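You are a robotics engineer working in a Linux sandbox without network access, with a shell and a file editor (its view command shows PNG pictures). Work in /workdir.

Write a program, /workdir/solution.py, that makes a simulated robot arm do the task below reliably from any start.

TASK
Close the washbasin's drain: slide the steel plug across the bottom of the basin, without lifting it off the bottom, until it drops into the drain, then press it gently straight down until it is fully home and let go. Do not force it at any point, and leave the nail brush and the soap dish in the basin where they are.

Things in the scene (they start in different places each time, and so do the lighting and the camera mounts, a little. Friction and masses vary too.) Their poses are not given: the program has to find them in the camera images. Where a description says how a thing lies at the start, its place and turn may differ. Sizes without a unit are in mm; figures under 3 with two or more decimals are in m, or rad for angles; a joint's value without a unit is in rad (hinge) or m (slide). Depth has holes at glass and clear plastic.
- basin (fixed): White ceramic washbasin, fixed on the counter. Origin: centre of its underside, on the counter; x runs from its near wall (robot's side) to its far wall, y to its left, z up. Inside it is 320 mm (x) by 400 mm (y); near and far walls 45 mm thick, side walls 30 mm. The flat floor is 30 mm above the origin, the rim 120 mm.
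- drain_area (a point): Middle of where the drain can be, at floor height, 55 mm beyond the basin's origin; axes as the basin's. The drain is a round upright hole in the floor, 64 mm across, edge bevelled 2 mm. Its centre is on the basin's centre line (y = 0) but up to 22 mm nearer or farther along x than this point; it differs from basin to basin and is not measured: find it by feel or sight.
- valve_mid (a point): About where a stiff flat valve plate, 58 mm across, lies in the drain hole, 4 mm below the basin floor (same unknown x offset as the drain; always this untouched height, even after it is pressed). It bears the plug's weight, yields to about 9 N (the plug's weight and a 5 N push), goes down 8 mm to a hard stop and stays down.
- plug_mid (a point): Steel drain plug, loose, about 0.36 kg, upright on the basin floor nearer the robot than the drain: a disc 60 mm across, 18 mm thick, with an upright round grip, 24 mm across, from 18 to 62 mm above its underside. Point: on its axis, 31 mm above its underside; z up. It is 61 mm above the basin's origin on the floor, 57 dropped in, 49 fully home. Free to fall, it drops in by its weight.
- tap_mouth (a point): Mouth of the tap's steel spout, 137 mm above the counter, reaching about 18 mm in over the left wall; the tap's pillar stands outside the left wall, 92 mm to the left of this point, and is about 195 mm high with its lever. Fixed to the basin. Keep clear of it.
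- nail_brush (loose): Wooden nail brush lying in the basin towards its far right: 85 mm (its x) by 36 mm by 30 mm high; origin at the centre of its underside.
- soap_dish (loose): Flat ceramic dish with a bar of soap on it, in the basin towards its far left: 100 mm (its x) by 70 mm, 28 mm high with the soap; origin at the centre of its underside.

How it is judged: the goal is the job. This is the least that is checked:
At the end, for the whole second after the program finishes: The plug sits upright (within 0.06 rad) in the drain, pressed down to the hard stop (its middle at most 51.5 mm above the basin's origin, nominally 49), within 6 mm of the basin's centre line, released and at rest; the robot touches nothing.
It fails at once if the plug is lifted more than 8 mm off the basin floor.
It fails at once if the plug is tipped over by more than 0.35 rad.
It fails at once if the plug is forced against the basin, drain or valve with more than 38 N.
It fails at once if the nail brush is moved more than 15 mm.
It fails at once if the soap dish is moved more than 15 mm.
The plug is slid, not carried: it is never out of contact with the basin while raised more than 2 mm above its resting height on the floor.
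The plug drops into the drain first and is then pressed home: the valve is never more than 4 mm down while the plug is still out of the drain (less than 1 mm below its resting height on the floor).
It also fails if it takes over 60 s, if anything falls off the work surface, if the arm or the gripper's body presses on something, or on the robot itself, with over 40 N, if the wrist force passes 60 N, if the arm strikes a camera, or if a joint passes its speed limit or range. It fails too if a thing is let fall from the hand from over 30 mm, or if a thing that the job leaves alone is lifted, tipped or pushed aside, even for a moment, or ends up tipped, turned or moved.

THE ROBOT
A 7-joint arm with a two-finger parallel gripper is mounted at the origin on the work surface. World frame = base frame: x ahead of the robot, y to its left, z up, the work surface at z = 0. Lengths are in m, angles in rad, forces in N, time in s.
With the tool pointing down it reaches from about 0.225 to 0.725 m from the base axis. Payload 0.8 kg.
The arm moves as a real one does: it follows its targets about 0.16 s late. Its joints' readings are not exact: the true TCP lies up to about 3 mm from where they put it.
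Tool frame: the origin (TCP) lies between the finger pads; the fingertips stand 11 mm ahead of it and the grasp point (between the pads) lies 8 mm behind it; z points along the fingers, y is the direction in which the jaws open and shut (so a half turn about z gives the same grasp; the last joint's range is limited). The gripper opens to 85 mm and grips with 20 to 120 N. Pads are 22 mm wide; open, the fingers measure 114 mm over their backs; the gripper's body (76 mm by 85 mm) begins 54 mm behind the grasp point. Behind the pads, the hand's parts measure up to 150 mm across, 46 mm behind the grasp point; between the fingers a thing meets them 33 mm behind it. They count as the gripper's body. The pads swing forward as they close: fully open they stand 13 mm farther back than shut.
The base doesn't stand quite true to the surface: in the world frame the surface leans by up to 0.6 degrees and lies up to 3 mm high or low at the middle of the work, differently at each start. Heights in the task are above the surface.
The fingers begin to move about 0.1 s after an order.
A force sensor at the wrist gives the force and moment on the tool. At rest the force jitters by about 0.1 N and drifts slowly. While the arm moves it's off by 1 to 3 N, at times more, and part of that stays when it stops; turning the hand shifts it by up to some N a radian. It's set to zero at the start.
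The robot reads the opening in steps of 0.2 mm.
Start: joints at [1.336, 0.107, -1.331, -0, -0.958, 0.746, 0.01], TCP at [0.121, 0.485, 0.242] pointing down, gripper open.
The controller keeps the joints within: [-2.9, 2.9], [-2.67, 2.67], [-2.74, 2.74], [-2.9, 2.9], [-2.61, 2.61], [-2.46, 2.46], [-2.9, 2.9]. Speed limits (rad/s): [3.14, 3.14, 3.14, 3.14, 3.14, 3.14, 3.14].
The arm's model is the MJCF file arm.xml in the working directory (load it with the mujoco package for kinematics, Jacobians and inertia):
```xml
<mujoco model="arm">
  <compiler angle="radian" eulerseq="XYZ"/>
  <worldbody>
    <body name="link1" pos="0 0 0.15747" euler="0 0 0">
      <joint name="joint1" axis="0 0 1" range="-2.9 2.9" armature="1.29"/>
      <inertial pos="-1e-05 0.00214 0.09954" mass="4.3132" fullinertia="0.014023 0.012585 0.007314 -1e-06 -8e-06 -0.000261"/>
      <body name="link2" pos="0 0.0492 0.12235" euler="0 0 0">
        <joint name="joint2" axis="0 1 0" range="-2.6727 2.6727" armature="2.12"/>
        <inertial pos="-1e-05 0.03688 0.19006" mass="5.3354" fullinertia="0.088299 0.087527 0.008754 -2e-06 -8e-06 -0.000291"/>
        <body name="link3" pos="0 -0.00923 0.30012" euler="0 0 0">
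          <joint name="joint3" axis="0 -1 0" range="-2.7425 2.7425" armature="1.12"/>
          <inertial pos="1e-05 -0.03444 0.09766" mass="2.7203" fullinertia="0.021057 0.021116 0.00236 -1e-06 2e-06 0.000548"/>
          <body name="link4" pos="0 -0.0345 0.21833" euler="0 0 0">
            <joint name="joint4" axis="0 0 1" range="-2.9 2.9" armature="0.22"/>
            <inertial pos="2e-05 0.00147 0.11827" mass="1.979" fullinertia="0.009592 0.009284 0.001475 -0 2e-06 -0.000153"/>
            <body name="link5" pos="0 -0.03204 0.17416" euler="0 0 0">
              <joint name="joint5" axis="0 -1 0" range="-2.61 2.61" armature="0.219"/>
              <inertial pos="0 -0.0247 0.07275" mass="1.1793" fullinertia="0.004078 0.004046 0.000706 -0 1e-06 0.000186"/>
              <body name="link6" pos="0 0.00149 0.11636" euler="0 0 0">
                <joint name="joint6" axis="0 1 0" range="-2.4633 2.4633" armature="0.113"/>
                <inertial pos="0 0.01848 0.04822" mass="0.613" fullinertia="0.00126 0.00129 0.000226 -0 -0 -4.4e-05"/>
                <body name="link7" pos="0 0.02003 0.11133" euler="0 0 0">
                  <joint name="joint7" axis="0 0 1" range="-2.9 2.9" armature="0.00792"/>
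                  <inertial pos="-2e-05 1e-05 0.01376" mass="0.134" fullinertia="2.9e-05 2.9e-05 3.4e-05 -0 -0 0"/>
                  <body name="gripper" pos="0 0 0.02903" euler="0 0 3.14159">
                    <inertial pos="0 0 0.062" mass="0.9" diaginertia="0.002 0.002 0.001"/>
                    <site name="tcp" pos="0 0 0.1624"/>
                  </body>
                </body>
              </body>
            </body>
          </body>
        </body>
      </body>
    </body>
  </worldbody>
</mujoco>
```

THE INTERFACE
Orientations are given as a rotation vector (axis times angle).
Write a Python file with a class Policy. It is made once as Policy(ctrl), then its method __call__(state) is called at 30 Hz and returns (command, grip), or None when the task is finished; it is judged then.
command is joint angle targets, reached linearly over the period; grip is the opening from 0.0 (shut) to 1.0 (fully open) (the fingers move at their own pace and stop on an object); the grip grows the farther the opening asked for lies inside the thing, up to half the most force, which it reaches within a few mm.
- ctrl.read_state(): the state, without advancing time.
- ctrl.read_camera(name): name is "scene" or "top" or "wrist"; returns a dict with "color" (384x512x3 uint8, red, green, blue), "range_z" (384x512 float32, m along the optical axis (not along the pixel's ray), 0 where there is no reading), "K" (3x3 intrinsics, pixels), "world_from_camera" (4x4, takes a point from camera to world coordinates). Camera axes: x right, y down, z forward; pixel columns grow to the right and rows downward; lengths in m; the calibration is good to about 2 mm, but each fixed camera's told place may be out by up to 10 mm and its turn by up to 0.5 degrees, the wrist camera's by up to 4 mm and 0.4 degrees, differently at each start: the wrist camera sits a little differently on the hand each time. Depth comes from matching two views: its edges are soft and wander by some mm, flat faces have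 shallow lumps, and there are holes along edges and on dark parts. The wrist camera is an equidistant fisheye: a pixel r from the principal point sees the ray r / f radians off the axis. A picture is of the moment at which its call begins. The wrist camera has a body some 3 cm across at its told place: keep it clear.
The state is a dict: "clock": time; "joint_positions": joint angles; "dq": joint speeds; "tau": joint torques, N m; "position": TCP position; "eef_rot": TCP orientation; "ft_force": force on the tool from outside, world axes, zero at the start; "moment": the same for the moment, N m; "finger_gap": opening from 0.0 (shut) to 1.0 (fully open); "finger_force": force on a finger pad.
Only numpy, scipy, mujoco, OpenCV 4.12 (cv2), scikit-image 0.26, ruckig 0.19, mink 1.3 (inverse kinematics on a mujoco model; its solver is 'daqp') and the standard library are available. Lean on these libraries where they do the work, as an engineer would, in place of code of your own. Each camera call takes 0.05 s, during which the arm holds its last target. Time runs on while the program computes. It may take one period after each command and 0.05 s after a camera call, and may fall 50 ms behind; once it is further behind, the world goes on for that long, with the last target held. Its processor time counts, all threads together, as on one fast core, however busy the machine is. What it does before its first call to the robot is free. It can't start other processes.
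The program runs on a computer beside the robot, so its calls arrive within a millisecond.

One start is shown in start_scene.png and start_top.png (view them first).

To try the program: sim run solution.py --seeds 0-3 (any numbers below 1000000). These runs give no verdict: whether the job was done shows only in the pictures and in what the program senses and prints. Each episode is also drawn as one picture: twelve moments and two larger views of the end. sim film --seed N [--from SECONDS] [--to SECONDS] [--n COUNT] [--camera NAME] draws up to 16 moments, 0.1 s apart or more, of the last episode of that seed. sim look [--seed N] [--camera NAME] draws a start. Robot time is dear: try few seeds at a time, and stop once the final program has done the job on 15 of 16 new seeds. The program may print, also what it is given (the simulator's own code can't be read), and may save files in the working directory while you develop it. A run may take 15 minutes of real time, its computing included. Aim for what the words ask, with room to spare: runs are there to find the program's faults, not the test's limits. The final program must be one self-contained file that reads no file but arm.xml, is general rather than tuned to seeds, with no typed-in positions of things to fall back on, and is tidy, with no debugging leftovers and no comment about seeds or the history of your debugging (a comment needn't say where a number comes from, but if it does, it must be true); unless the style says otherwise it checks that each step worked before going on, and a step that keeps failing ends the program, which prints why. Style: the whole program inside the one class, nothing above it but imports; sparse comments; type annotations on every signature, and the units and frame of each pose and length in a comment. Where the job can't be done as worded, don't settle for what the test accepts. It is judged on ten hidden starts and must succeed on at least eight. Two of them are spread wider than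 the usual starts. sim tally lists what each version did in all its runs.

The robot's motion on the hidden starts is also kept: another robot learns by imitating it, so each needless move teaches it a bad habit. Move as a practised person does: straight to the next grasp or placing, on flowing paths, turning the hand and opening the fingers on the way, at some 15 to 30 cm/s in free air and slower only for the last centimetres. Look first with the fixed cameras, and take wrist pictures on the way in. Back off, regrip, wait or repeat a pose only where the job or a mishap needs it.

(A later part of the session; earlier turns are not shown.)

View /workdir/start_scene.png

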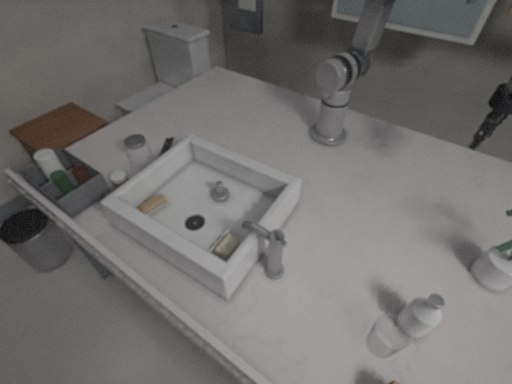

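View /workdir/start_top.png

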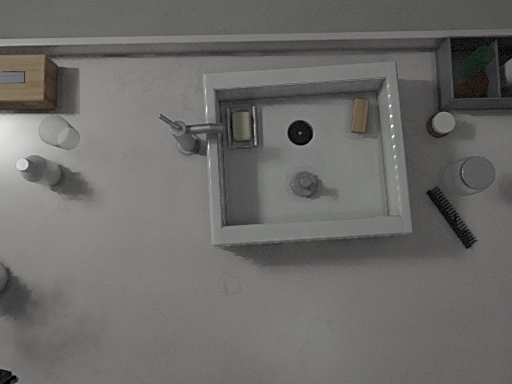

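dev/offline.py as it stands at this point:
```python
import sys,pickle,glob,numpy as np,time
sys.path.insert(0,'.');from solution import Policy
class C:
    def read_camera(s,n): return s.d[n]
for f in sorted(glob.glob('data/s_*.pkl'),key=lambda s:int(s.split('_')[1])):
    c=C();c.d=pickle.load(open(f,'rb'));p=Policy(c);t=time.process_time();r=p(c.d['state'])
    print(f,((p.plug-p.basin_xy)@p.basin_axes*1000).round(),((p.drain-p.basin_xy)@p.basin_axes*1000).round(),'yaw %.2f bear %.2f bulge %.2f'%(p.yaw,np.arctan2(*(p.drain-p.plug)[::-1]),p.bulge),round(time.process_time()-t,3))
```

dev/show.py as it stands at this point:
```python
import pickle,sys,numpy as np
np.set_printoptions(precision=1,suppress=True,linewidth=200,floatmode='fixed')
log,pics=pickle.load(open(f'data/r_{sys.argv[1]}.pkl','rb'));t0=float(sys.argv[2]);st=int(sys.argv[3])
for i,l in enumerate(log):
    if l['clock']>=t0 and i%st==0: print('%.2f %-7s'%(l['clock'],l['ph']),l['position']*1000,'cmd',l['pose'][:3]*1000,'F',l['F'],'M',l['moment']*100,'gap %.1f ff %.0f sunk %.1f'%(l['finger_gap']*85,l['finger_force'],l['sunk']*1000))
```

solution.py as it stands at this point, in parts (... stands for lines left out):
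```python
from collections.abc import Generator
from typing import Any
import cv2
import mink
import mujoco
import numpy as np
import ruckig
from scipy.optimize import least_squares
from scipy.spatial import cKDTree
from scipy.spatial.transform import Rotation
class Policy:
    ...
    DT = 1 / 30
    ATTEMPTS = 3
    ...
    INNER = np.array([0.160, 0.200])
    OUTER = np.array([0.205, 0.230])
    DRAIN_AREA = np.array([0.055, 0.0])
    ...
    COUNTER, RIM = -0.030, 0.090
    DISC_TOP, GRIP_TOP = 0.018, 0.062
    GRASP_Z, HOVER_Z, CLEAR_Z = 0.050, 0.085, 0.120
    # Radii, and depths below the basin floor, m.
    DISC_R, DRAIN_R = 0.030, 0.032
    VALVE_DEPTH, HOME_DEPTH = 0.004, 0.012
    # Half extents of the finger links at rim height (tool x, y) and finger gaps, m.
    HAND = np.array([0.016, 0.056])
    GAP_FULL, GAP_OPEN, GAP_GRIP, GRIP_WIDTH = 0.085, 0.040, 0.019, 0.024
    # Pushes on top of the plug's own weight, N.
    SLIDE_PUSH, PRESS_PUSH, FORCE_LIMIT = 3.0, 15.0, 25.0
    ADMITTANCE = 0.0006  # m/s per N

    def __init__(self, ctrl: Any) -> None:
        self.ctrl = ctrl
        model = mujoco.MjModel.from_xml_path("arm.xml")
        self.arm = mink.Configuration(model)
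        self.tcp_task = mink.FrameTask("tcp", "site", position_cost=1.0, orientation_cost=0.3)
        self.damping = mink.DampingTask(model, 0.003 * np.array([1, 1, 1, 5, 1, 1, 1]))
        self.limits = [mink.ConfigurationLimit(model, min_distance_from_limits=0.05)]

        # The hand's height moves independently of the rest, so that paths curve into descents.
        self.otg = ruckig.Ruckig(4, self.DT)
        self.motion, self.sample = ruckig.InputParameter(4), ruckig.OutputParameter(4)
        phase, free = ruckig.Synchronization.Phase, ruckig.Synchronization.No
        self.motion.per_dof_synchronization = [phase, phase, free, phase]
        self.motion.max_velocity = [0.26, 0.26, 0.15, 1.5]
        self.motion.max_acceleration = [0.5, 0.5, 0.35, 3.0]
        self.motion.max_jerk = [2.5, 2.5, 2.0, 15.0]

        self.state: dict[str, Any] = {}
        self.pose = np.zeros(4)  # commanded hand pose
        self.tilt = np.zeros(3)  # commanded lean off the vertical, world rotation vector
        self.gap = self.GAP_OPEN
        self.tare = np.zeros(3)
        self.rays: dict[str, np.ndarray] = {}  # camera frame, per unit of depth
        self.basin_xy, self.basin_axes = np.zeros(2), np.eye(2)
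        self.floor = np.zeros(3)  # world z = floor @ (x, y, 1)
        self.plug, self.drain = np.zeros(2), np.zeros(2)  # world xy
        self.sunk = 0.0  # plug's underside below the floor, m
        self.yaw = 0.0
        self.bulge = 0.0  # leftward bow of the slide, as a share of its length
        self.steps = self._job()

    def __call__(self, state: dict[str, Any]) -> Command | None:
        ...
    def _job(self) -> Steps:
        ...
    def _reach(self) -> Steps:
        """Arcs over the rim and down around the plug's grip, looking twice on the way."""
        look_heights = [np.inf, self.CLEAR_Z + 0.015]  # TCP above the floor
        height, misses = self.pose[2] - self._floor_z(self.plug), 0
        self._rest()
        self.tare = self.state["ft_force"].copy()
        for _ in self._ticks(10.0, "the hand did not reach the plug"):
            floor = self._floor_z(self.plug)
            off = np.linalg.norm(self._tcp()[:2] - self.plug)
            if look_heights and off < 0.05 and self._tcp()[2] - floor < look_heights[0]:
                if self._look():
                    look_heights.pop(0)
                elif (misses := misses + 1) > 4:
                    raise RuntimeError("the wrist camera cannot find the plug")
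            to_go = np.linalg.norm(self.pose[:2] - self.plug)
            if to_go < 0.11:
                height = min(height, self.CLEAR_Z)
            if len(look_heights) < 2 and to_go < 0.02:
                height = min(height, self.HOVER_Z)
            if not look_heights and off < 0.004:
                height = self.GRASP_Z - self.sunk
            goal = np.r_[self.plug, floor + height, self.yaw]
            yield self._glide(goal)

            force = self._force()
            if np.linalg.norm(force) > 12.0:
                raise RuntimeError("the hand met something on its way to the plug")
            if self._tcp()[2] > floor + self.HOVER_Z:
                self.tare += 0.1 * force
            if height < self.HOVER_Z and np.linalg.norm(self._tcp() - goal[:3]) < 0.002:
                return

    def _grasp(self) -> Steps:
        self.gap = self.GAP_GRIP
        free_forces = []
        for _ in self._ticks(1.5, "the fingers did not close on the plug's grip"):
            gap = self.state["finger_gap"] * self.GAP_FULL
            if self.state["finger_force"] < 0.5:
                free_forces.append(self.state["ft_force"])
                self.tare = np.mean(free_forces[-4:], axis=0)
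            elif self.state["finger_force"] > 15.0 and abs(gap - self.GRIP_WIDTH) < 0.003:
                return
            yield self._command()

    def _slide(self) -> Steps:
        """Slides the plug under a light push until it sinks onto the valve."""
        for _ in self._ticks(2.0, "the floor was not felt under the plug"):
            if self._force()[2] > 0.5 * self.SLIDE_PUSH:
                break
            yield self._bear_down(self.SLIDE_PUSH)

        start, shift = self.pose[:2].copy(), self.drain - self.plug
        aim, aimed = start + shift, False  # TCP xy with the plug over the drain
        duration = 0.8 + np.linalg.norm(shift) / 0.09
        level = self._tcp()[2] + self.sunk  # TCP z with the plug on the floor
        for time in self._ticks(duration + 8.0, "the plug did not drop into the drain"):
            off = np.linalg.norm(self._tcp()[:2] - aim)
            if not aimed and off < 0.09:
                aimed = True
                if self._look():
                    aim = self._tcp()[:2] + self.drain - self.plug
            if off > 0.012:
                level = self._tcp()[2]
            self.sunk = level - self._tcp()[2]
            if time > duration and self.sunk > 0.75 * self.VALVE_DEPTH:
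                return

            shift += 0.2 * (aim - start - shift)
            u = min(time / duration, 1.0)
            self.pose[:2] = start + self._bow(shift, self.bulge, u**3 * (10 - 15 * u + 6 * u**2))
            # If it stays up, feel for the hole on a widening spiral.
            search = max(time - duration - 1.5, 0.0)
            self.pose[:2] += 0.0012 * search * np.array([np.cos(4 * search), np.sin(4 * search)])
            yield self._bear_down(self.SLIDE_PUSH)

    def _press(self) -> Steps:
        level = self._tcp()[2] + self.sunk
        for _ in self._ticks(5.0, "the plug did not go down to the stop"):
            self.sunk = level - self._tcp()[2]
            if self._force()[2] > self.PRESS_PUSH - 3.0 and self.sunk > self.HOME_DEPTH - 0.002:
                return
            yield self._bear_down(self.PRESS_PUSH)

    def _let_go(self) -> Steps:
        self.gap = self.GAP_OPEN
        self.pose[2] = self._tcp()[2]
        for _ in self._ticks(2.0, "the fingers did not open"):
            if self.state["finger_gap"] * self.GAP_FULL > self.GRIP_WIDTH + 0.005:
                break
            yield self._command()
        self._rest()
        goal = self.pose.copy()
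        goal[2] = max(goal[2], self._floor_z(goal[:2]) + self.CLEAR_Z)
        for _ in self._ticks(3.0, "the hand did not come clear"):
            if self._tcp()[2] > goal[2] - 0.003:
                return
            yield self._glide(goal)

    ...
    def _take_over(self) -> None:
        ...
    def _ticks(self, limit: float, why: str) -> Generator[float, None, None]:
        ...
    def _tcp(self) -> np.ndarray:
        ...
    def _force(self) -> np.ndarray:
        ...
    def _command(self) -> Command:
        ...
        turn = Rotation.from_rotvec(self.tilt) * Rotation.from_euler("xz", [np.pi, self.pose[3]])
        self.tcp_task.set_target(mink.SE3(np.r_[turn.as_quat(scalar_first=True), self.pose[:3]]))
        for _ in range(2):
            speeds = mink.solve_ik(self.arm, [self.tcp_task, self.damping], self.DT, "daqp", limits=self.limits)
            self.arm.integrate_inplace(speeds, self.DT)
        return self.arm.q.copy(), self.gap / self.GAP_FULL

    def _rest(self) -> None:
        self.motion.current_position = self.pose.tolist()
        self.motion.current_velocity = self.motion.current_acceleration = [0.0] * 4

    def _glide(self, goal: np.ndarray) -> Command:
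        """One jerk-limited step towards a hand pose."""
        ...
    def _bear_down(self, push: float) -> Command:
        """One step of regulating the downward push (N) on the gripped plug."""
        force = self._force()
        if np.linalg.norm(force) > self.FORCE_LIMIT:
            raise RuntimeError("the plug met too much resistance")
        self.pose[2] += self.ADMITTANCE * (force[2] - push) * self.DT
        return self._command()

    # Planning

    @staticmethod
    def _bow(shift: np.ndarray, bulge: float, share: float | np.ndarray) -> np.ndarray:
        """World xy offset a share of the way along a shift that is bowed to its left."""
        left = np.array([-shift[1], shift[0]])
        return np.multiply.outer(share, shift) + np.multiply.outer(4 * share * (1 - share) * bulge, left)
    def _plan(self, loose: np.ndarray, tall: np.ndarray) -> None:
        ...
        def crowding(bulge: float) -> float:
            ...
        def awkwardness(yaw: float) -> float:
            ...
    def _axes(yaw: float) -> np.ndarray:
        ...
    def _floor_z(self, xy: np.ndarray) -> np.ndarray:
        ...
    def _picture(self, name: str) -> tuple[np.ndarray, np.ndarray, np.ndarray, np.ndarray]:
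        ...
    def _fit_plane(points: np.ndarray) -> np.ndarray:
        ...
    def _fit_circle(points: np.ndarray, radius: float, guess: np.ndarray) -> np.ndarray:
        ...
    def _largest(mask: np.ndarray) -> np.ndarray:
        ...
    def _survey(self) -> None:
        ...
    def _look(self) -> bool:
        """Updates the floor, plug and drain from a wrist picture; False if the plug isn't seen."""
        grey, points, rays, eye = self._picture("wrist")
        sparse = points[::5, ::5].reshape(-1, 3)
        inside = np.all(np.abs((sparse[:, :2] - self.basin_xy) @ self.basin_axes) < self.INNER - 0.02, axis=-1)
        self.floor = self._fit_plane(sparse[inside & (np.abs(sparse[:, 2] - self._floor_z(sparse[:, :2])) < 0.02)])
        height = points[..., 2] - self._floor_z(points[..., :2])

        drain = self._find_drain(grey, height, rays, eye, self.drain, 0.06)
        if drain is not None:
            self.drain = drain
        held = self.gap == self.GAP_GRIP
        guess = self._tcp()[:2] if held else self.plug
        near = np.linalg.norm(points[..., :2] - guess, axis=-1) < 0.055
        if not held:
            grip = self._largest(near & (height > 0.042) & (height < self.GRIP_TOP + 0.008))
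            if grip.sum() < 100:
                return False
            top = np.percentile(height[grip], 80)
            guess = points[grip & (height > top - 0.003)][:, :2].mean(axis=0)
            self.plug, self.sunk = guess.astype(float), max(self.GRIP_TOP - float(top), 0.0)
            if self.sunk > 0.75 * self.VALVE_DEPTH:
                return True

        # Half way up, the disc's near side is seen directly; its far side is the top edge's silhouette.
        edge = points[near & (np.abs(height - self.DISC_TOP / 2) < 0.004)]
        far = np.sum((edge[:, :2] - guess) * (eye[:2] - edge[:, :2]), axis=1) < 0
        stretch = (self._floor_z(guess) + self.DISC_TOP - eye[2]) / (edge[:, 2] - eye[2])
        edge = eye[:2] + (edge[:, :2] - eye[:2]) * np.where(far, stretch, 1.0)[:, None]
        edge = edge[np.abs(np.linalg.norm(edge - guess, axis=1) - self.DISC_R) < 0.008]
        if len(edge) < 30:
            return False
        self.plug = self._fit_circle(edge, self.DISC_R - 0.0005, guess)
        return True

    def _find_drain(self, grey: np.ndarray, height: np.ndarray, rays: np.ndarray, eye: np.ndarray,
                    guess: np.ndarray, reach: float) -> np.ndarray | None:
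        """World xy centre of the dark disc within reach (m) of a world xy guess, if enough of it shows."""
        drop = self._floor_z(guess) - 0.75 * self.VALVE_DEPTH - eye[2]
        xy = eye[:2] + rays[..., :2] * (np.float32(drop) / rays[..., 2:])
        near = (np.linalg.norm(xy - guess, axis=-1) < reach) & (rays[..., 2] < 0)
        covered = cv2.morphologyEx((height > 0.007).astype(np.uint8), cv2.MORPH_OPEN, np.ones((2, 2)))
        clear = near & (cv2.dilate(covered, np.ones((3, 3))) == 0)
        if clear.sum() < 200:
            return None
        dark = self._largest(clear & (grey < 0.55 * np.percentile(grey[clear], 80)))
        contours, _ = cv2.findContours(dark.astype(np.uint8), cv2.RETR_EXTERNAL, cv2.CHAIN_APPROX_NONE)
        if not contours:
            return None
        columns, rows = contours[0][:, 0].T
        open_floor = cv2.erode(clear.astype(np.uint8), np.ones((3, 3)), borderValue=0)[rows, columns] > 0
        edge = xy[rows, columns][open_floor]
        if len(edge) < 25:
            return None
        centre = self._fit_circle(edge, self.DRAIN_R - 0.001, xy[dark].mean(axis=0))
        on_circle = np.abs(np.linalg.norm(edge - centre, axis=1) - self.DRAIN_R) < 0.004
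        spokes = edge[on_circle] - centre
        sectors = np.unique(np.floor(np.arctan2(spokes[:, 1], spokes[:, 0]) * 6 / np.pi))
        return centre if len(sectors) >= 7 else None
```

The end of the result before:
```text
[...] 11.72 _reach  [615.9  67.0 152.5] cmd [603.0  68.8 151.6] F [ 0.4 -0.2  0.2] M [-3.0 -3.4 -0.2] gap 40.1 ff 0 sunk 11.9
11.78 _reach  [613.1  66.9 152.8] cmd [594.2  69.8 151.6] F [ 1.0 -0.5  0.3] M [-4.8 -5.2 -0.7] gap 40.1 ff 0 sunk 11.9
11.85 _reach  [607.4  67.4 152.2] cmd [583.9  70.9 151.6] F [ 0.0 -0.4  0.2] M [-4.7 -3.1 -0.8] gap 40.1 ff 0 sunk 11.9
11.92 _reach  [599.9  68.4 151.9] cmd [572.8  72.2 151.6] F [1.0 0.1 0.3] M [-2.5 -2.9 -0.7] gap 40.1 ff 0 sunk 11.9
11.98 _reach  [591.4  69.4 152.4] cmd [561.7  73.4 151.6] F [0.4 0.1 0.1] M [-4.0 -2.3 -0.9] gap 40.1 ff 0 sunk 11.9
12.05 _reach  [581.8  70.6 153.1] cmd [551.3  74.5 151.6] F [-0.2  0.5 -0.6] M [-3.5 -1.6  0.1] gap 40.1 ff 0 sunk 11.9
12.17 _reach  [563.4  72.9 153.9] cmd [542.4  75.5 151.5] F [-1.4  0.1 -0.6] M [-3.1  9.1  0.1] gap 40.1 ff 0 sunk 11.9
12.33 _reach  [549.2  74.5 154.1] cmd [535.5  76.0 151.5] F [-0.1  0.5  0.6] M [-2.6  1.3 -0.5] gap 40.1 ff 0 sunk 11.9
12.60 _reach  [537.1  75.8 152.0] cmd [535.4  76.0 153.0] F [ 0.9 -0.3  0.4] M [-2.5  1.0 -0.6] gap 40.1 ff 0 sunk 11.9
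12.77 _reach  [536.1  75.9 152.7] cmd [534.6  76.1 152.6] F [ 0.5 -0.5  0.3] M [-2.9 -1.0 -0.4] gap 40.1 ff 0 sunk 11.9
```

```bash
cd /workdir; python - <<'E'
s=open('solution.py').read()
def rep(a,b):
    global s
    assert s.count(a)==1,a
    s=s.replace(a,b)
rep(s[s.index("        # The hand's height moves"):s.index("        self.state: dict")],'''        # Height is steered apart from x, y and yaw, so that paths curve into descents.
        self.gliders = [self._glider([0, 1, 3], [0.26, 0.26, 1.5], [0.5, 0.5, 3.0]),
                        self._glider([2], [0.16], [0.4])]

''')
rep(s[s.index("    def _rest("):s.index("    # Planning")],'''    def _glider(self, axes: list[int], speeds: list[float], accelerations: list[float]) -> tuple:
        """A trajectory generator for some axes of the hand pose, with limits per s and per s^2."""
        motion = ruckig.InputParameter(len(axes))
        motion.synchronization = ruckig.Synchronization.Phase
        motion.max_velocity, motion.max_acceleration = speeds, accelerations
        motion.max_jerk = [5 * limit for limit in accelerations]
        return axes, ruckig.Ruckig(len(axes), self.DT), motion, ruckig.OutputParameter(len(axes))

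    def _rest(self) -> None:
        for axes, _, motion, _ in self.gliders:
            motion.current_position = self.pose[axes].tolist()
            motion.current_velocity = motion.current_acceleration = [0.0] * len(axes)

    def _glide(self, goal: np.ndarray) -> Command:
        """One jerk-limited step towards a hand pose."""
        for axes, generator, motion, sample in self.gliders:
            motion.target_position = goal[axes].tolist()
            generator.update(motion, sample)
            sample.pass_to_input(motion)
            self.pose[axes] = sample.new_position
        return self._command()

    def _bear_down(self, push: float) -> Command:
        """One step of regulating the downward push (N) on the gripped plug."""
        force = self._force()
        if np.linalg.norm(force) > self.FORCE_LIMIT:
            raise RuntimeError("the plug met too much resistance")
        self.pose[2] += self.ADMITTANCE * (force[2] - push) * self.DT
        if force[2] < -1.5:  # the hand has begun to carry the plug: let it down at once
            self.pose[2] = min(self.pose[2], self._tcp()[2] - 0.002)
        self.plug = self._tcp()[:2] + self.held_at
        return self._command()

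''')
rep("SLIDE_PUSH, PRESS_PUSH, FORCE_LIMIT = 3.0, 15.0, 25.0","SLIDE_PUSH, STOP_PUSH, PRESS_PUSH, FORCE_LIMIT = 3.0, 10.5, 15.0, 25.0")
rep("ADMITTANCE = 0.0006","ADMITTANCE = 0.001")
rep("        self.sunk = 0.0  #","        self.held_at = np.zeros(2)  # gripped plug's world xy less the TCP's\n        self.sunk = 0.0  #")
rep('''            if look_heights and off < 0.05 and self._tcp()[2] - floor < look_heights[0]:
''','''            ahead = Rotation.from_rotvec(self.state["eef_rot"]).apply([1.0, 0.0, 0.0])[:2]
            in_view = off < 0.10 and (self.plug - self._tcp()[:2]) @ ahead > -0.02
            if look_heights and in_view and self._tcp()[2] - floor < look_heights[0]:
''')
rep('''            elif self.state["finger_force"] > 15.0 and abs(gap - self.GRIP_WIDTH) < 0.003:
''','''            elif self.state["finger_force"] > 15.0 and gap < self.GRIP_WIDTH + 0.003:
                self.held_at = self.plug - self._tcp()[:2]
''')
rep('''        start, shift = self.pose[:2].copy(), self.drain - self.plug
        aim, aimed = start + shift, False  # TCP xy with the plug over the drain
        duration = 0.8 + np.linalg.norm(shift) / 0.09
''','''        start, shift, looked = self.pose[:2].copy(), self.drain - self.plug, False
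        duration = 0.7 + np.linalg.norm(shift) / 0.10
''')
rep(s[s.index("            off = np.linalg.norm(self._tcp()[:2] - aim)"):s.index("            u = min(time")],'''            off = np.linalg.norm(self.drain - self.plug)
            if not looked and off < 0.09:  # one picture of both cancels the camera's mounting error
                looked = True
                if self._look():
                    self.held_at = self.plug - self._tcp()[:2]
            if off > 0.015:
                level = self._tcp()[2]
            self.sunk = level - self._tcp()[2]
            if self.sunk > 0.75 * self.VALVE_DEPTH:
                return

            shift += 0.2 * (self.drain - self.held_at - start - shift)
''')
rep(s[s.index("            if self._force()[2] > self.PRESS_PUSH - 3.0"):s.index("        for _ in self._ticks(2.0, \"the fingers did not open")],'''            force = self._force()
            if force[2] > self.STOP_PUSH and self.sunk > self.HOME_DEPTH - 0.0015:
                return
            self.pose[:2] += 0.5 * self.ADMITTANCE * force[:2] * self.DT  # yield to the hole's wall
            yield self._bear_down(self.PRESS_PUSH)

    def _let_go(self) -> Steps:
        """Eases off, opens the fingers and rises clear of the rim."""
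        self.pose[2] = self._tcp()[2] + 0.001
        for _ in range(3):
            yield self._command()
        self.gap = self.GAP_OPEN
''')
rep("dark = self._largest(clear & (grey < 0.55 * np.percentile(grey[clear], 80)))","valve, ceramic = np.percentile(grey[clear], [10, 80])\n        dark = self._largest(clear & (grey < valve + 0.3 * (ceramic - valve)))")
rep('''        held = self.gap == self.GAP_GRIP
        guess = self._tcp()[:2] if held else self.plug
''','''        guess = self.plug
''')
rep("        if not held:\n","        if self.gap == self.GAP_OPEN:\n")
open('solution.py','w').write(s)
E
OMP_NUM_THREADS=1 OPENBLAS_NUM_THREADS=1 python dev/offline.py | cut -c1-60; python dev/mk.py; sim run dev/logged.py --seeds 0,9,27,32
```

```text
data/s_0_929.pkl [-79.  80.] [46. -0.] yaw -0.34 bear -0.34 
data/s_1_927.pkl [-70. -18.] [68.  0.] yaw -0.12 bear -0.12 
data/s_2_932.pkl [-91.  -5.] [36.  1.] yaw 0.09 bear 0.09 bu
data/s_3_928.pkl [-59. -56.] [59.  2.] yaw 0.25 bear 0.25 bu
data/s_4_1466.pkl [ 69. -46.] [48.  0.] yaw 1.86 bear 1.86 b
data/s_5_1459.pkl [-74. 127.] [59.  0.] yaw -0.98 bear -0.98
data/s_6_1465.pkl [-62. -91.] [76. -1.] yaw 0.52 bear 0.52 b
data/s_7_1462.pkl [-68. -82.] [35.  2.] yaw 0.57 bear 0.57 b
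data/s_8_4034.pkl [  -5. -124.] [74.  0.] yaw 0.91 bear 0.91
data/s_9_4033.pkl [ -74. -133.] [51. -1.] yaw 0.93 bear 0.83
data/s_10_4032.pkl [-100. -125.] [38.  1.] yaw 0.30 bear 0.5
data/s_11_4031.pkl [-101.  122.] [63.  0.] yaw -0.31 bear -0
data/s_12_4565.pkl [-34.  97.] [57. -0.] yaw -0.95 bear -0.9
data/s_13_4569.pkl [ -4. -80.] [68.  0.] yaw 0.90 bear 0.90 
data/s_14_4571.pkl [  9. -57.] [37.  1.] yaw 1.00 bear 1.00 
data/s_15_4563.pkl [27. 57.] [63.  0.] yaw -1.08 bear -1.08 
seed 0: ran (9.82 s)
  peaks (forces smoothed over 0.04 s; joint_speed as a share of its limit): {'wrist_N': 11.66, 'joint_speed': 0.27}
  printed:
    tag 489_86 plug(b) [-70. -18.] drain(b) [68.  0.] yaw -0.12 bulge 0.00 cpu 41
     look t1.82 True tcp [422.7 155.7 231.9] plug [477.1  84. ] drain [615.5  65.7] floor 32.3 sunk 0.1 cpu 34
     look t2.53 True tcp [481.6  85.4 166.2] plug [478.4  84. ] drain [616.3  66.2] floor 32.6 sunk 0.1 cpu 28
     look t4.75 True tcp [533.3  77.   83.2] plug [532.5  76.5] drain [616.7  66.5] floor 32.0 sunk 0.0 cpu 27
     look t8.47 True tcp [617.   67.  148.9] plug [618.9  66.4] drain [618.4  66.5] floor 32.1 sunk 12.0 cpu 22
    Done: the plug sits 12.0 mm down in the drain.
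      _reach   t 0.0-3.4 Fz -1.3..1.1 Fxy 2.8 sunk 0.1
      _grasp   t 3.4-3.6 Fz -0.1..0.1 Fxy 0.2 sunk 0.1
      _slide   t 3.6-6.0 Fz -3.4..11.9 Fxy 3.8 sunk 2.7
      _press   t 6.0-7.1 Fz -3.9..10.4 Fxy 2.7 sunk 11.9
      _let_go  t 7.1-8.4 Fz -1.1..11.4 Fxy 3.1 sunk 11.9
seed 9: ran (10.42 s)
  peaks (forces smoothed over 0.04 s; joint_speed as a share of its limit): {'wrist_N': 12.8, 'joint_speed': 0.27}
  printed:
    tag 515_75 plug(b) [-101.  122.] drain(b) [63.  0.] yaw -0.31 bulge 0.00 cpu 50
     look t1.88 True tcp [450.5 139.1 236.1] plug [503.6  67.8] drain [693.9 -24.9] floor 28.2 sunk 0.0 cpu 34
     look t2.67 True tcp [506.1  70.1 159.9] plug [503.7  68.2] drain [693.9 -24.9] floor 27.8 sunk 0.0 cpu 31
     look t5.48 True tcp [618.9  12.   78.1] plug [617.5  10.6] drain [681.7 -31.5] floor 26.9 sunk 0.0 cpu 25
     look t9.07 True tcp [681.5 -30.1 144. ] plug [682.5 -31.7] drain [682.5 -31.5] floor 26.6 sunk 11.8 cpu 25
    Done: the plug sits 11.8 mm down in the drain.
      _reach   t 0.0-3.5 Fz -1.2..1.6 Fxy 2.2 sunk 0.0
      _grasp   t 3.5-3.7 Fz -0.1..2.2 Fxy 1.2 sunk 0.0
      _slide   t 3.8-6.6 Fz -3.8..9.2 Fxy 2.9 sunk 2.9
      _press   t 6.6-7.7 Fz -3.2..10.5 Fxy 5.2 sunk 12.1
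      _let_go  t 7.7-9.0 Fz -1.2..12.0 Fxy 5.5 sunk 12.1
seed 27: ran (10.98 s)
  peaks (forces smoothed over 0.04 s; joint_speed as a share of its limit): {'wrist_N': 11.79, 'joint_speed': 0.28}
  printed:
    tag 459_-193 plug(b) [  -5. -124.] drain(b) [74.  0.] yaw 0.91 bulge 0.00 cpu 50
     look t3.05 True tcp [ 438.8 -153.8  231.7] plug [ 455.3 -193.4] drain [547.2 -75.5] floor 26.0 sunk 0.0 cpu 37
     look t3.67 True tcp [ 455.6 -192.8  155.8] plug [ 455.3 -192.8] drain [546.7 -76.2] floor 26.0 sunk 0.0 cpu 26
     look t5.92 True tcp [ 493.6 -143.2   77.3] plug [ 495.2 -144.9] drain [546.5 -74.9] floor 26.5 sunk 0.0 cpu 29
     look t9.63 True tcp [543.2 -73.2 144.4] plug [546.2 -73.7] drain [547.1 -74.9] floor 27.1 sunk 11.7 cpu 25
    Done: the plug sits 11.7 mm down in the drain.
      _reach   t 0.0-4.5 Fz -1.2..1.5 Fxy 2.1 sunk 0.0
      _grasp   t 4.5-4.7 Fz -0.4..0.2 Fxy 1.0 sunk 0.0
      _slide   t 4.8-7.0 Fz -3.7..8.6 Fxy 3.3 sunk 2.8
      _press   t 7.0-8.2 Fz -3.1..9.9 Fxy 4.3 sunk 11.9
      _let_go  t 8.3-9.6 Fz -1.2..11.3 Fxy 4.5 sunk 11.9
seed 32: ran (9.45 s)
  peaks (forces smoothed over 0.04 s; joint_speed as a share of its limit): {'wrist_N': 11.37, 'joint_speed': 0.27}
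  printed:
    tag 504_33 plug(b) [27. 57.] drain(b) [63.  0.] yaw -1.08 bulge 0.00 cpu 47
     look t2.02 True tcp [442.1 104.2 231.6] plug [504.1  15.8] drain [533.4 -47.4] floor 30.0 sunk 0.0 cpu 28
     look t2.77 True tcp [503.4  16.9 161.2] plug [505.9  16.1] drain [535.4 -42.9] floor 30.1 sunk 0.0 cpu 24
     look t3.85 True tcp [505.8  16.   80.9] plug [506.2  16.7] drain [535.1 -42.6] floor 30.0 sunk 0.0 cpu 24
     look t8.10 True tcp [534.2 -43.2 147.2] plug [536.6 -43.6] drain [535.4 -41.5] floor 30.2 sunk 11.8 cpu 24
    Done: the plug sits 11.8 mm down in the drain.
      _reach   t 0.0-3.6 Fz -1.4..1.4 Fxy 3.4 sunk 0.0
      _grasp   t 3.6-3.8 Fz -0.2..0.4 Fxy 0.3 sunk 0.0
      _slide   t 3.9-5.5 Fz -3.7..8.5 Fxy 2.8 sunk 2.9
      _press   t 5.6-6.7 Fz -3.4..10.0 Fxy 2.9 sunk 11.9
      _let_go  t 6.7-8.1 Fz -1.5..11.3 Fxy 3.0 sunk 11.9
seed 0 drawn, picture: /workdir/pics/film_23_0.png
seed 9 drawn, picture: /workdir/pics/film_23_9.png
seed 27 drawn, picture: /workdir/pics/film_23_27.png
seed 32 drawn, picture: /workdir/pics/film_23_32.png
4 run
```

View /workdir/pics/film_23_9.png

```bash
cd /workdir; python dev/show.py 515_75 3.4 2 | cut -c1-110; python - <<'E'
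import pickle,cv2,numpy as np
rows=[]
for t in ('515_75','459_-193','504_33'):
    log,pics=pickle.load(open(f'data/r_{t}.pkl','rb'))
    rows.append(np.hstack([p['color'][...,::-1] for n,p in pics[1:5]]))
cv2.imwrite('pics/a.png',np.vstack(rows))
E
```

View /workdir/pics/a.png

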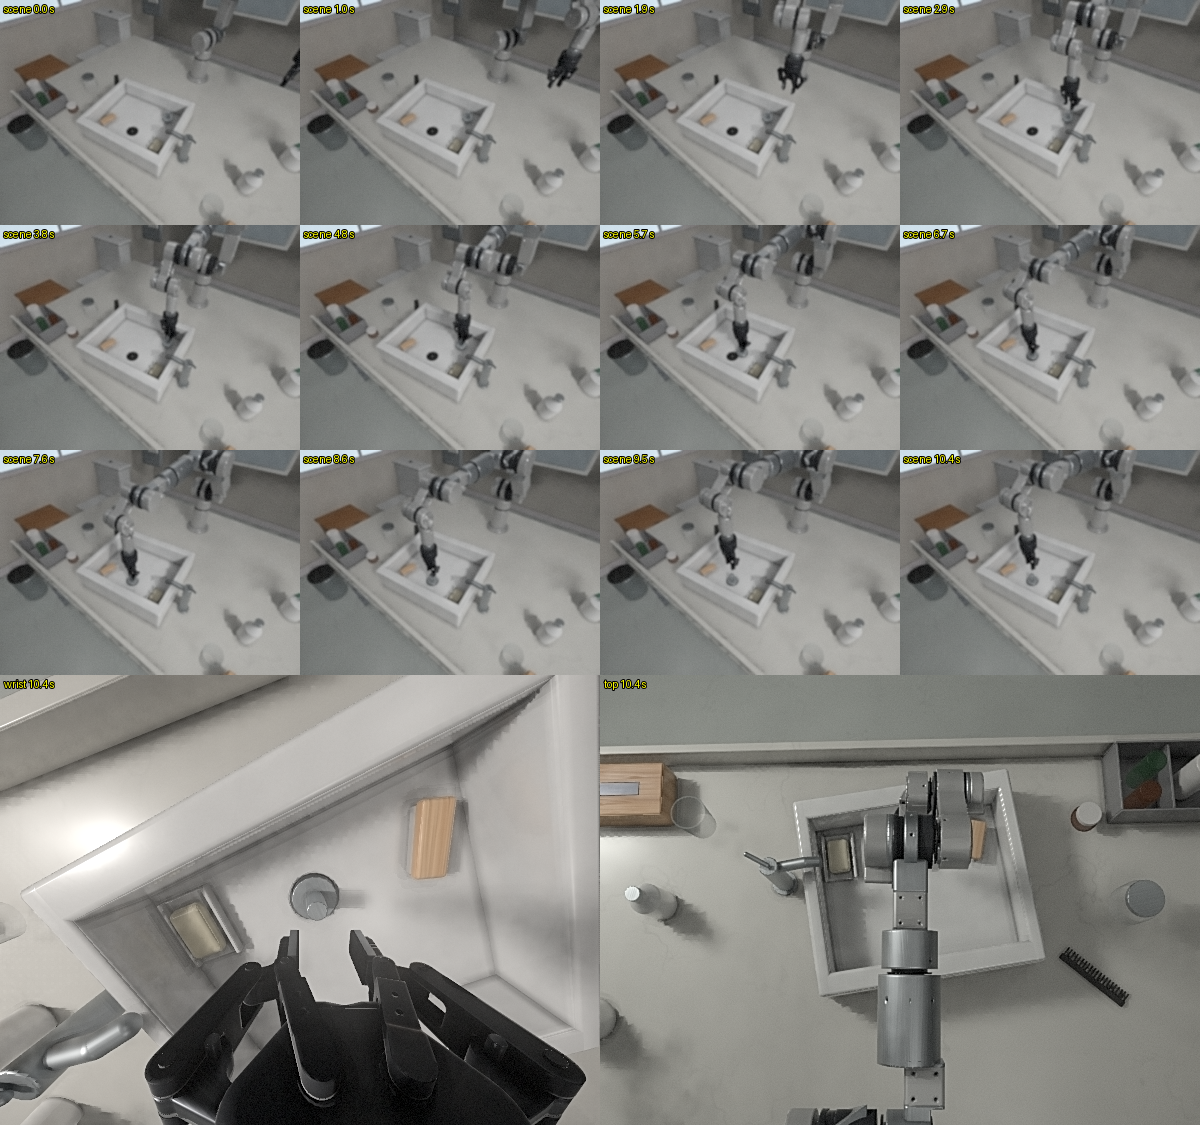

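```text
3.42 _reach  [503.3  68.1  82.0] cmd [503.7  68.2  77.8] F [-0.4  0.1 -0.7] M [-0.2  0.8  0.7] gap 40.1 ff 0 s
3.48 _reach  [503.5  68.2  80.0] cmd [503.7  68.2  77.8] F [-0.8 -0.2 -1.0] M [-0.9  0.9  0.9] gap 40.1 ff 0 s
3.55 _grasp  [503.8  68.2  79.0] cmd [503.7  68.2  77.8] F [ 0.2  0.0 -0.1] M [-0.4  0.9  0.3] gap 40.1 ff 0 s
3.62 _grasp  [504.0  68.2  78.7] cmd [503.7  68.2  77.8] F [0.0 0.1 0.2] M [-0.3  0.6  0.6] gap 40.1 ff 0 sunk
3.68 _grasp  [504.1  68.3  78.5] cmd [503.7  68.2  77.8] F [-0.1 -0.0 -0.1] M [0.0 0.6 0.9] gap 31.7 ff 0 sunk
3.75 _slide  [504.4  68.7  78.8] cmd [503.7  68.2  77.9] F [-0.7 -0.1  4.3] M [-5.5 10.8 -0.3] gap 22.2 ff 47 
3.82 _slide  [504.7  68.7  78.8] cmd [503.8  68.2  77.9] F [-0.0  0.7  2.6] M [9.1 9.1 0.8] gap 21.9 ff 61 sun
3.88 _slide  [504.7  68.7  78.8] cmd [504.1  68.1  77.7] F [0.2 0.3 1.5] M [-2.4  0.1  0.7] gap 21.9 ff 61 sun
3.95 _slide  [504.6  68.7  78.8] cmd [504.7  67.8  77.7] F [-0.0  0.5  2.2] M [5.8 3.2 1.2] gap 21.9 ff 61 sun
4.02 _slide  [504.7  68.7  78.8] cmd [505.7  67.3  77.8] F [-0.3  0.6  4.3] M [0.8 9.3 0.6] gap 21.9 ff 61 sun
4.08 _slide  [504.7  68.7  78.8] cmd [507.1  66.6  78.0] F [-0.8  1.3  7.6] M [12.5 24.1  0.5] gap 21.9 ff 62 
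4.15 _slide  [504.7  68.6  78.8] cmd [509.2  65.6  78.4] F [-1.8  2.1  9.2] M [25.0 36.3  0.0] gap 21.9 ff 62 
4.22 _slide  [505.5  68.0  78.8] cmd [511.7  64.3  78.8] F [-2.0  1.6  8.7] M [24.9 36.1  0.3] gap 21.9 ff 62 
4.28 _slide  [506.9  67.1  78.8] cmd [514.9  62.8  79.1] F [-2.3  1.3  7.7] M [19.3 34.0  0.8] gap 21.9 ff 62 
4.35 _slide  [508.7  66.0  78.8] cmd [518.7  60.9  79.4] F [-2.0  1.4  7.2] M [18.6 33.2  0.5] gap 21.9 ff 62 
4.42 _slide  [511.2  64.6  78.8] cmd [523.2  58.8  79.6] F [-2.0  1.9  6.4] M [17.7 29.4  0.9] gap 21.9 ff 62 
4.48 _slide  [514.4  62.9  78.8] cmd [528.2  56.4  79.8] F [-2.0  1.4  5.6] M [15.8 26.5  1.1] gap 21.9 ff 61 
4.55 _slide  [518.1  61.0  78.7] cmd [533.8  53.6  80.0] F [-1.7  1.0  5.7] M [16.3 24.9  1.7] gap 21.9 ff 61 
4.62 _slide  [522.5  58.8  78.7] cmd [539.9  50.7  80.1] F [-1.8  0.8  4.9] M [15.2 23.1  1.0] gap 21.9 ff 61 
4.68 _slide  [527.5  56.3  78.7] cmd [546.6  47.4  80.2] F [-1.7  0.6  4.4] M [14.8 22.6  0.7] gap 21.9 ff 61 
4.75 _slide  [533.4  53.4  78.6] cmd [553.7  44.0  80.2] F [-1.3  0.3  3.0] M [12.9 19.6  1.8] gap 21.9 ff 61 
4.82 _slide  [540.0  50.3  78.6] cmd [561.2  40.3  80.2] F [-0.9  0.4  2.6] M [ 9.1 15.8  0.7] gap 21.9 ff 61 
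4.88 _slide  [546.8  47.0  78.6] cmd [569.0  36.5  80.2] F [-1.4  0.8  3.1] M [ 9.7 16.4  1.3] gap 21.9 ff 61 
4.95 _slide  [553.8  43.6  78.5] cmd [577.1  32.6  80.2] F [-1.7  0.7  3.1] M [11.3 16.8  2.1] gap 21.9 ff 61 
5.02 _slide  [561.4  39.9  78.5] cmd [585.4  28.6  80.2] F [-1.3  0.4  2.3] M [11.8 17.2  1.7] gap 21.9 ff 61 
5.08 _slide  [569.2  36.1  78.4] cmd [593.8  24.5  80.2] F [-1.5  1.0  3.3] M [12.4 17.1  0.6] gap 21.9 ff 61 
5.15 _slide  [577.3  32.2  78.3] cmd [602.3  20.4  80.2] F [-1.7  0.4  3.9] M [12.3 17.9  2.0] gap 21.9 ff 61 
5.22 _slide  [585.6  28.2  78.3] cmd [610.7  16.3  80.3] F [-1.1  0.4  3.6] M [13.3 18.0  1.2] gap 21.9 ff 61 
5.28 _slide  [593.9  24.1  78.2] cmd [619.0  12.2  80.3] F [-1.2  0.3  3.8] M [13.6 18.7  1.9] gap 21.9 ff 61 
5.35 _slide  [602.3  20.1  78.2] cmd [627.2   8.3  80.4] F [-1.1  1.0  3.9] M [13.4 18.8  1.5] gap 21.9 ff 61 
5.42 _slide  [610.7  16.0  78.1] cmd [635.1   4.4  80.5] F [-0.8  0.8  4.5] M [14.0 18.8  1.2] gap 21.9 ff 61 
5.48 _slide  [618.9  12.0  78.1] cmd [641.0  -0.1  80.6] F [-2.0  0.5  4.5] M [14.3 19.0  1.9] gap 21.9 ff 61 
5.60 _slide  [632.2   5.3  78.0] cmd [645.6  -4.9  80.7] F [-0.2  0.0  5.0] M [3.6 9.7 0.4] gap 21.9 ff 61 sun
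5.67 _slide  [636.2   2.8  77.9] cmd [650.5  -9.1  80.9] F [-1.9  0.9  5.2] M [19.0 22.0  0.6] gap 21.9 ff 61 
5.73 _slide  [640.4  -0.5  77.9] cmd [655.4 -12.8  81.0] F [-1.3  0.3  4.7] M [24.3 18.9  1.2] gap 21.9 ff 61 
5.80 _slide  [645.5  -5.0  77.9] cmd [660.1 -16.1  81.1] F [-1.0  0.6  3.4] M [19.8 11.9  1.3] gap 21.9 ff 61 
5.87 _slide  [650.1  -9.3  77.9] cmd [664.5 -19.0  81.1] F [-0.9  0.9  3.6] M [18.9 14.2  1.3] gap 21.9 ff 61 
5.93 _slide  [654.6 -12.9  77.8] cmd [668.5 -21.5  81.2] F [-1.6  0.7  4.2] M [22.4 17.6  1.3] gap 21.9 ff 61 
6.00 _slide  [659.1 -16.0  77.8] cmd [672.0 -23.6  81.2] F [-1.0  0.7  4.0] M [24.0 18.6  1.7] gap 21.9 ff 61 
6.07 _slide  [663.4 -19.0  77.8] cmd [675.1 -25.4  81.2] F [-0.4  0.2  2.4] M [21.8 15.8  1.2] gap 21.9 ff 61 
6.13 _slide  [667.2 -21.5  77.7] cmd [677.6 -26.9  81.1] F [-0.5  0.6  1.0] M [18.3 13.1  2.0] gap 21.9 ff 61 
6.20 _slide  [670.5 -23.6  77.7] cmd [679.5 -28.0  80.9] F [-0.7  0.5 -0.7] M [14.1 11.8  1.1] gap 21.9 ff 61 
6.27 _slide  [673.4 -25.3  77.6] cmd [681.0 -28.9  80.6] F [-0.2  0.2 -1.3] M [10.4  8.7  1.4] gap 21.9 ff 61 
6.33 _slide  [675.9 -26.9  77.6] cmd [682.1 -29.5  75.4] F [-0.4 -0.1 -2.6] M [4.5 4.7 1.5] gap 21.9 ff 61 sun
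6.40 _slide  [678.1 -28.1  77.4] cmd [682.7 -29.8  75.1] F [-0.8  0.0 -1.2] M [ 6.0 15.6  1.5] gap 21.9 ff 61 
6.47 _slide  [680.0 -28.8  77.0] cmd [683.0 -30.0  74.9] F [-0.9  0.2  1.0] M [ 9.3 31.9 -0.2] gap 21.9 ff 61 
6.53 _slide  [682.4 -29.5  76.0] cmd [683.1 -30.1  74.0] F [ 1.6  0.4 -3.6] M [ -5.4 -18.9   1.2] gap 21.9 ff 
6.60 _press  [681.8 -29.7  73.5] cmd [683.1 -30.1  72.3] F [-1.6  0.0  2.0] M [  1.8 -20.3   1.1] gap 21.9 ff 
6.67 _press  [682.1 -29.9  73.4] cmd [683.1 -30.1  70.9] F [-0.7  0.0 -2.1] M [-1.6  4.2  1.4] gap 21.9 ff 61 
6.73 _press  [682.1 -29.9  73.4] cmd [683.1 -30.1  70.0] F [-1.5  0.0  0.7] M [ 2.5 22.4  0.6] gap 21.9 ff 61 
6.80 _press  [682.2 -29.9  73.4] cmd [683.0 -30.1  69.1] F [-2.2  0.2  2.1] M [ 1.2 37.9  0.9] gap 21.9 ff 61 
6.87 _press  [682.3 -30.0  73.4] cmd [682.9 -30.1  68.3] F [-3.4  0.3  4.3] M [ 3.6 63.6  0.5] gap 21.9 ff 61 
6.93 _press  [682.4 -30.0  73.2] cmd [682.7 -30.1  67.7] F [-4.3  0.2  5.3] M [ 3.2 87.1  1.0] gap 21.9 ff 61 
7.00 _press  [682.4 -30.0  72.3] cmd [682.6 -30.1  67.0] F [-5.0  0.3  5.4] M [ 4.1 91.3  0.1] gap 21.9 ff 61 
7.07 _press  [682.3 -30.0  70.9] cmd [682.4 -30.0  66.4] F [-4.1  0.5  4.8] M [ 4.0 82.7  0.3] gap 21.9 ff 61 
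7.13 _press  [682.3 -30.0  70.0] cmd [682.3 -30.0  65.7] F [-4.2  0.4  4.6] M [ 4.2 84.7  0.7] gap 21.9 ff 61 
7.20 _press  [682.3 -30.0  69.1] cmd [682.2 -30.0  65.0] F [-4.1 -0.1  5.0] M [ 4.5 87.9  0.6] gap 21.9 ff 61 
7.27 _press  [682.3 -30.0  68.1] cmd [682.0 -30.0  64.3] F [-4.1  0.2  4.5] M [ 3.6 80.4  0.3] gap 21.9 ff 61 
7.33 _press  [682.2 -30.0  67.2] cmd [681.9 -30.0  63.7] F [-4.0  0.0  4.8] M [ 4.3 80.7  1.1] gap 21.9 ff 61 
7.40 _press  [682.2 -30.0  66.4] cmd [681.8 -30.0  63.0] F [-4.1  0.2  5.2] M [ 4.3 82.7  0.8] gap 21.9 ff 61 
7.47 _press  [682.2 -30.0  65.6] cmd [681.6 -30.0  62.5] F [-4.5  0.4  9.0] M [ 2.7 86.4  0.7] gap 21.9 ff 62 
7.53 _press  [682.2 -30.0  65.6] cmd [681.5 -30.0  61.9] F [-4.4  0.4  7.5] M [ 5.0 91.5  1.3] gap 21.9 ff 62 
7.60 _press  [682.2 -30.0  65.6] cmd [681.3 -30.0  61.5] F [-4.9  0.4  9.1] M [ 6.3 97.8  0.7] gap 21.9 ff 62 
7.67 _press  [682.2 -30.0  65.6] cmd [681.1 -30.0  61.2] F [-5.2  0.4 10.5] M [  6.5 104.9   0.8] gap 21.9 ff 
7.73 _let_go [682.2 -30.0  65.6] cmd [681.1 -30.0  66.6] F [-5.1  0.4 12.0] M [  7.2 110.7   0.5] gap 21.9 ff 
7.80 _let_go [682.2 -30.0  65.6] cmd [681.1 -30.0  66.6] F [-5.2  0.6 10.5] M [  6.1 106.0   0.9] gap 21.9 ff 
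7.87 _let_go [682.2 -30.0  65.6] cmd [681.1 -30.0  66.6] F [-4.6  0.3  7.9] M [ 5.5 94.2  0.4] gap 21.9 ff 62 
7.93 _let_go [683.0 -30.1  65.0] cmd [681.1 -30.0  66.6] F [-1.2 -0.0 -0.1] M [-1.2 11.1  1.1] gap 25.5 ff 0 s
8.00 _let_go [683.0 -30.1  63.5] cmd [681.1 -30.0  66.7] F [-0.1  0.1 -0.9] M [-0.9  1.5  1.1] gap 35.1 ff 0 s
8.07 _let_go [683.0 -30.2  64.3] cmd [681.1 -30.0  67.4] F [ 0.8 -0.1  0.1] M [-1.0 -1.1  0.9] gap 39.9 ff 0 s
8.13 _let_go [683.0 -30.2  65.4] cmd [681.1 -30.0  69.3] F [-0.2 -0.1  0.1] M [-1.1  2.0  0.8] gap 40.1 ff 0 s
8.20 _let_go [681.8 -30.1  65.2] cmd [681.1 -30.0  72.8] F [ 0.2 -0.3 -0.5] M [-0.3 -0.6  1.8] gap 40.1 ff 0 s
8.27 _let_go [680.4 -30.1  65.6] cmd [681.1 -30.0  78.1] F [ 0.1 -0.3 -0.7] M [-1.6  2.5  1.0] gap 40.1 ff 0 s
8.33 _let_go [680.0 -30.0  68.1] cmd [681.1 -30.0  85.2] F [-0.2 -0.3 -0.9] M [-1.1  1.2  1.3] gap 40.1 ff 0 s
8.40 _let_go [680.4 -30.0  73.1] cmd [681.1 -30.0  93.7] F [-0.3  0.0 -1.2] M [-1.1  0.7  1.0] gap 40.1 ff 0 s
8.47 _let_go [680.9 -30.1  79.9] cmd [681.1 -30.0 103.0] F [-0.1 -0.1 -0.5] M [-1.0  0.5  0.3] gap 40.1 ff 0 s
8.53 _let_go [681.2 -30.1  87.8] cmd [681.1 -30.0 112.6] F [-0.7 -0.4  0.2] M [-1.5 -0.0  0.7] gap 40.1 ff 0 s
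8.60 _let_go [681.4 -30.1  96.6] cmd [681.1 -30.0 121.7] F [-0.6  0.1 -0.1] M [-0.8  1.0  0.4] gap 40.1 ff 0 s
8.67 _let_go [681.6 -30.1 105.8] cmd [681.1 -30.0 129.9] F [ 0.1 -0.1 -0.4] M [-1.2  0.9  0.6] gap 40.1 ff 0 s
8.73 _let_go [681.8 -30.1 115.2] cmd [681.1 -30.0 136.6] F [-0.5  0.2  0.1] M [-1.3  0.6  0.5] gap 40.1 ff 0 s
8.80 _let_go [681.9 -30.1 124.0] cmd [681.1 -30.0 141.5] F [-0.3  0.3  0.3] M [-0.9  0.3  1.1] gap 40.1 ff 0 s
8.87 _let_go [682.0 -30.1 131.5] cmd [681.1 -30.0 144.7] F [ 0.4 -0.4 -0.4] M [-0.7  1.1  0.1] gap 40.1 ff 0 s
8.93 _let_go [681.9 -30.1 137.4] cmd [681.1 -30.0 146.2] F [0.0 0.1 0.0] M [-1.4  1.2  0.9] gap 40.1 ff 0 sunk
9.00 _let_go [681.7 -30.1 141.5] cmd [681.1 -30.0 146.7] F [-0.1  0.0  0.1] M [-1.7  0.3  1.0] gap 40.1 ff 0 s
9.07         [681.5 -30.1 144.0] cmd [681.1 -30.0 146.7] F [-0.4 -0.3 -0.1] M [-1.3  0.8  0.2] gap 40.1 ff 0 s
```

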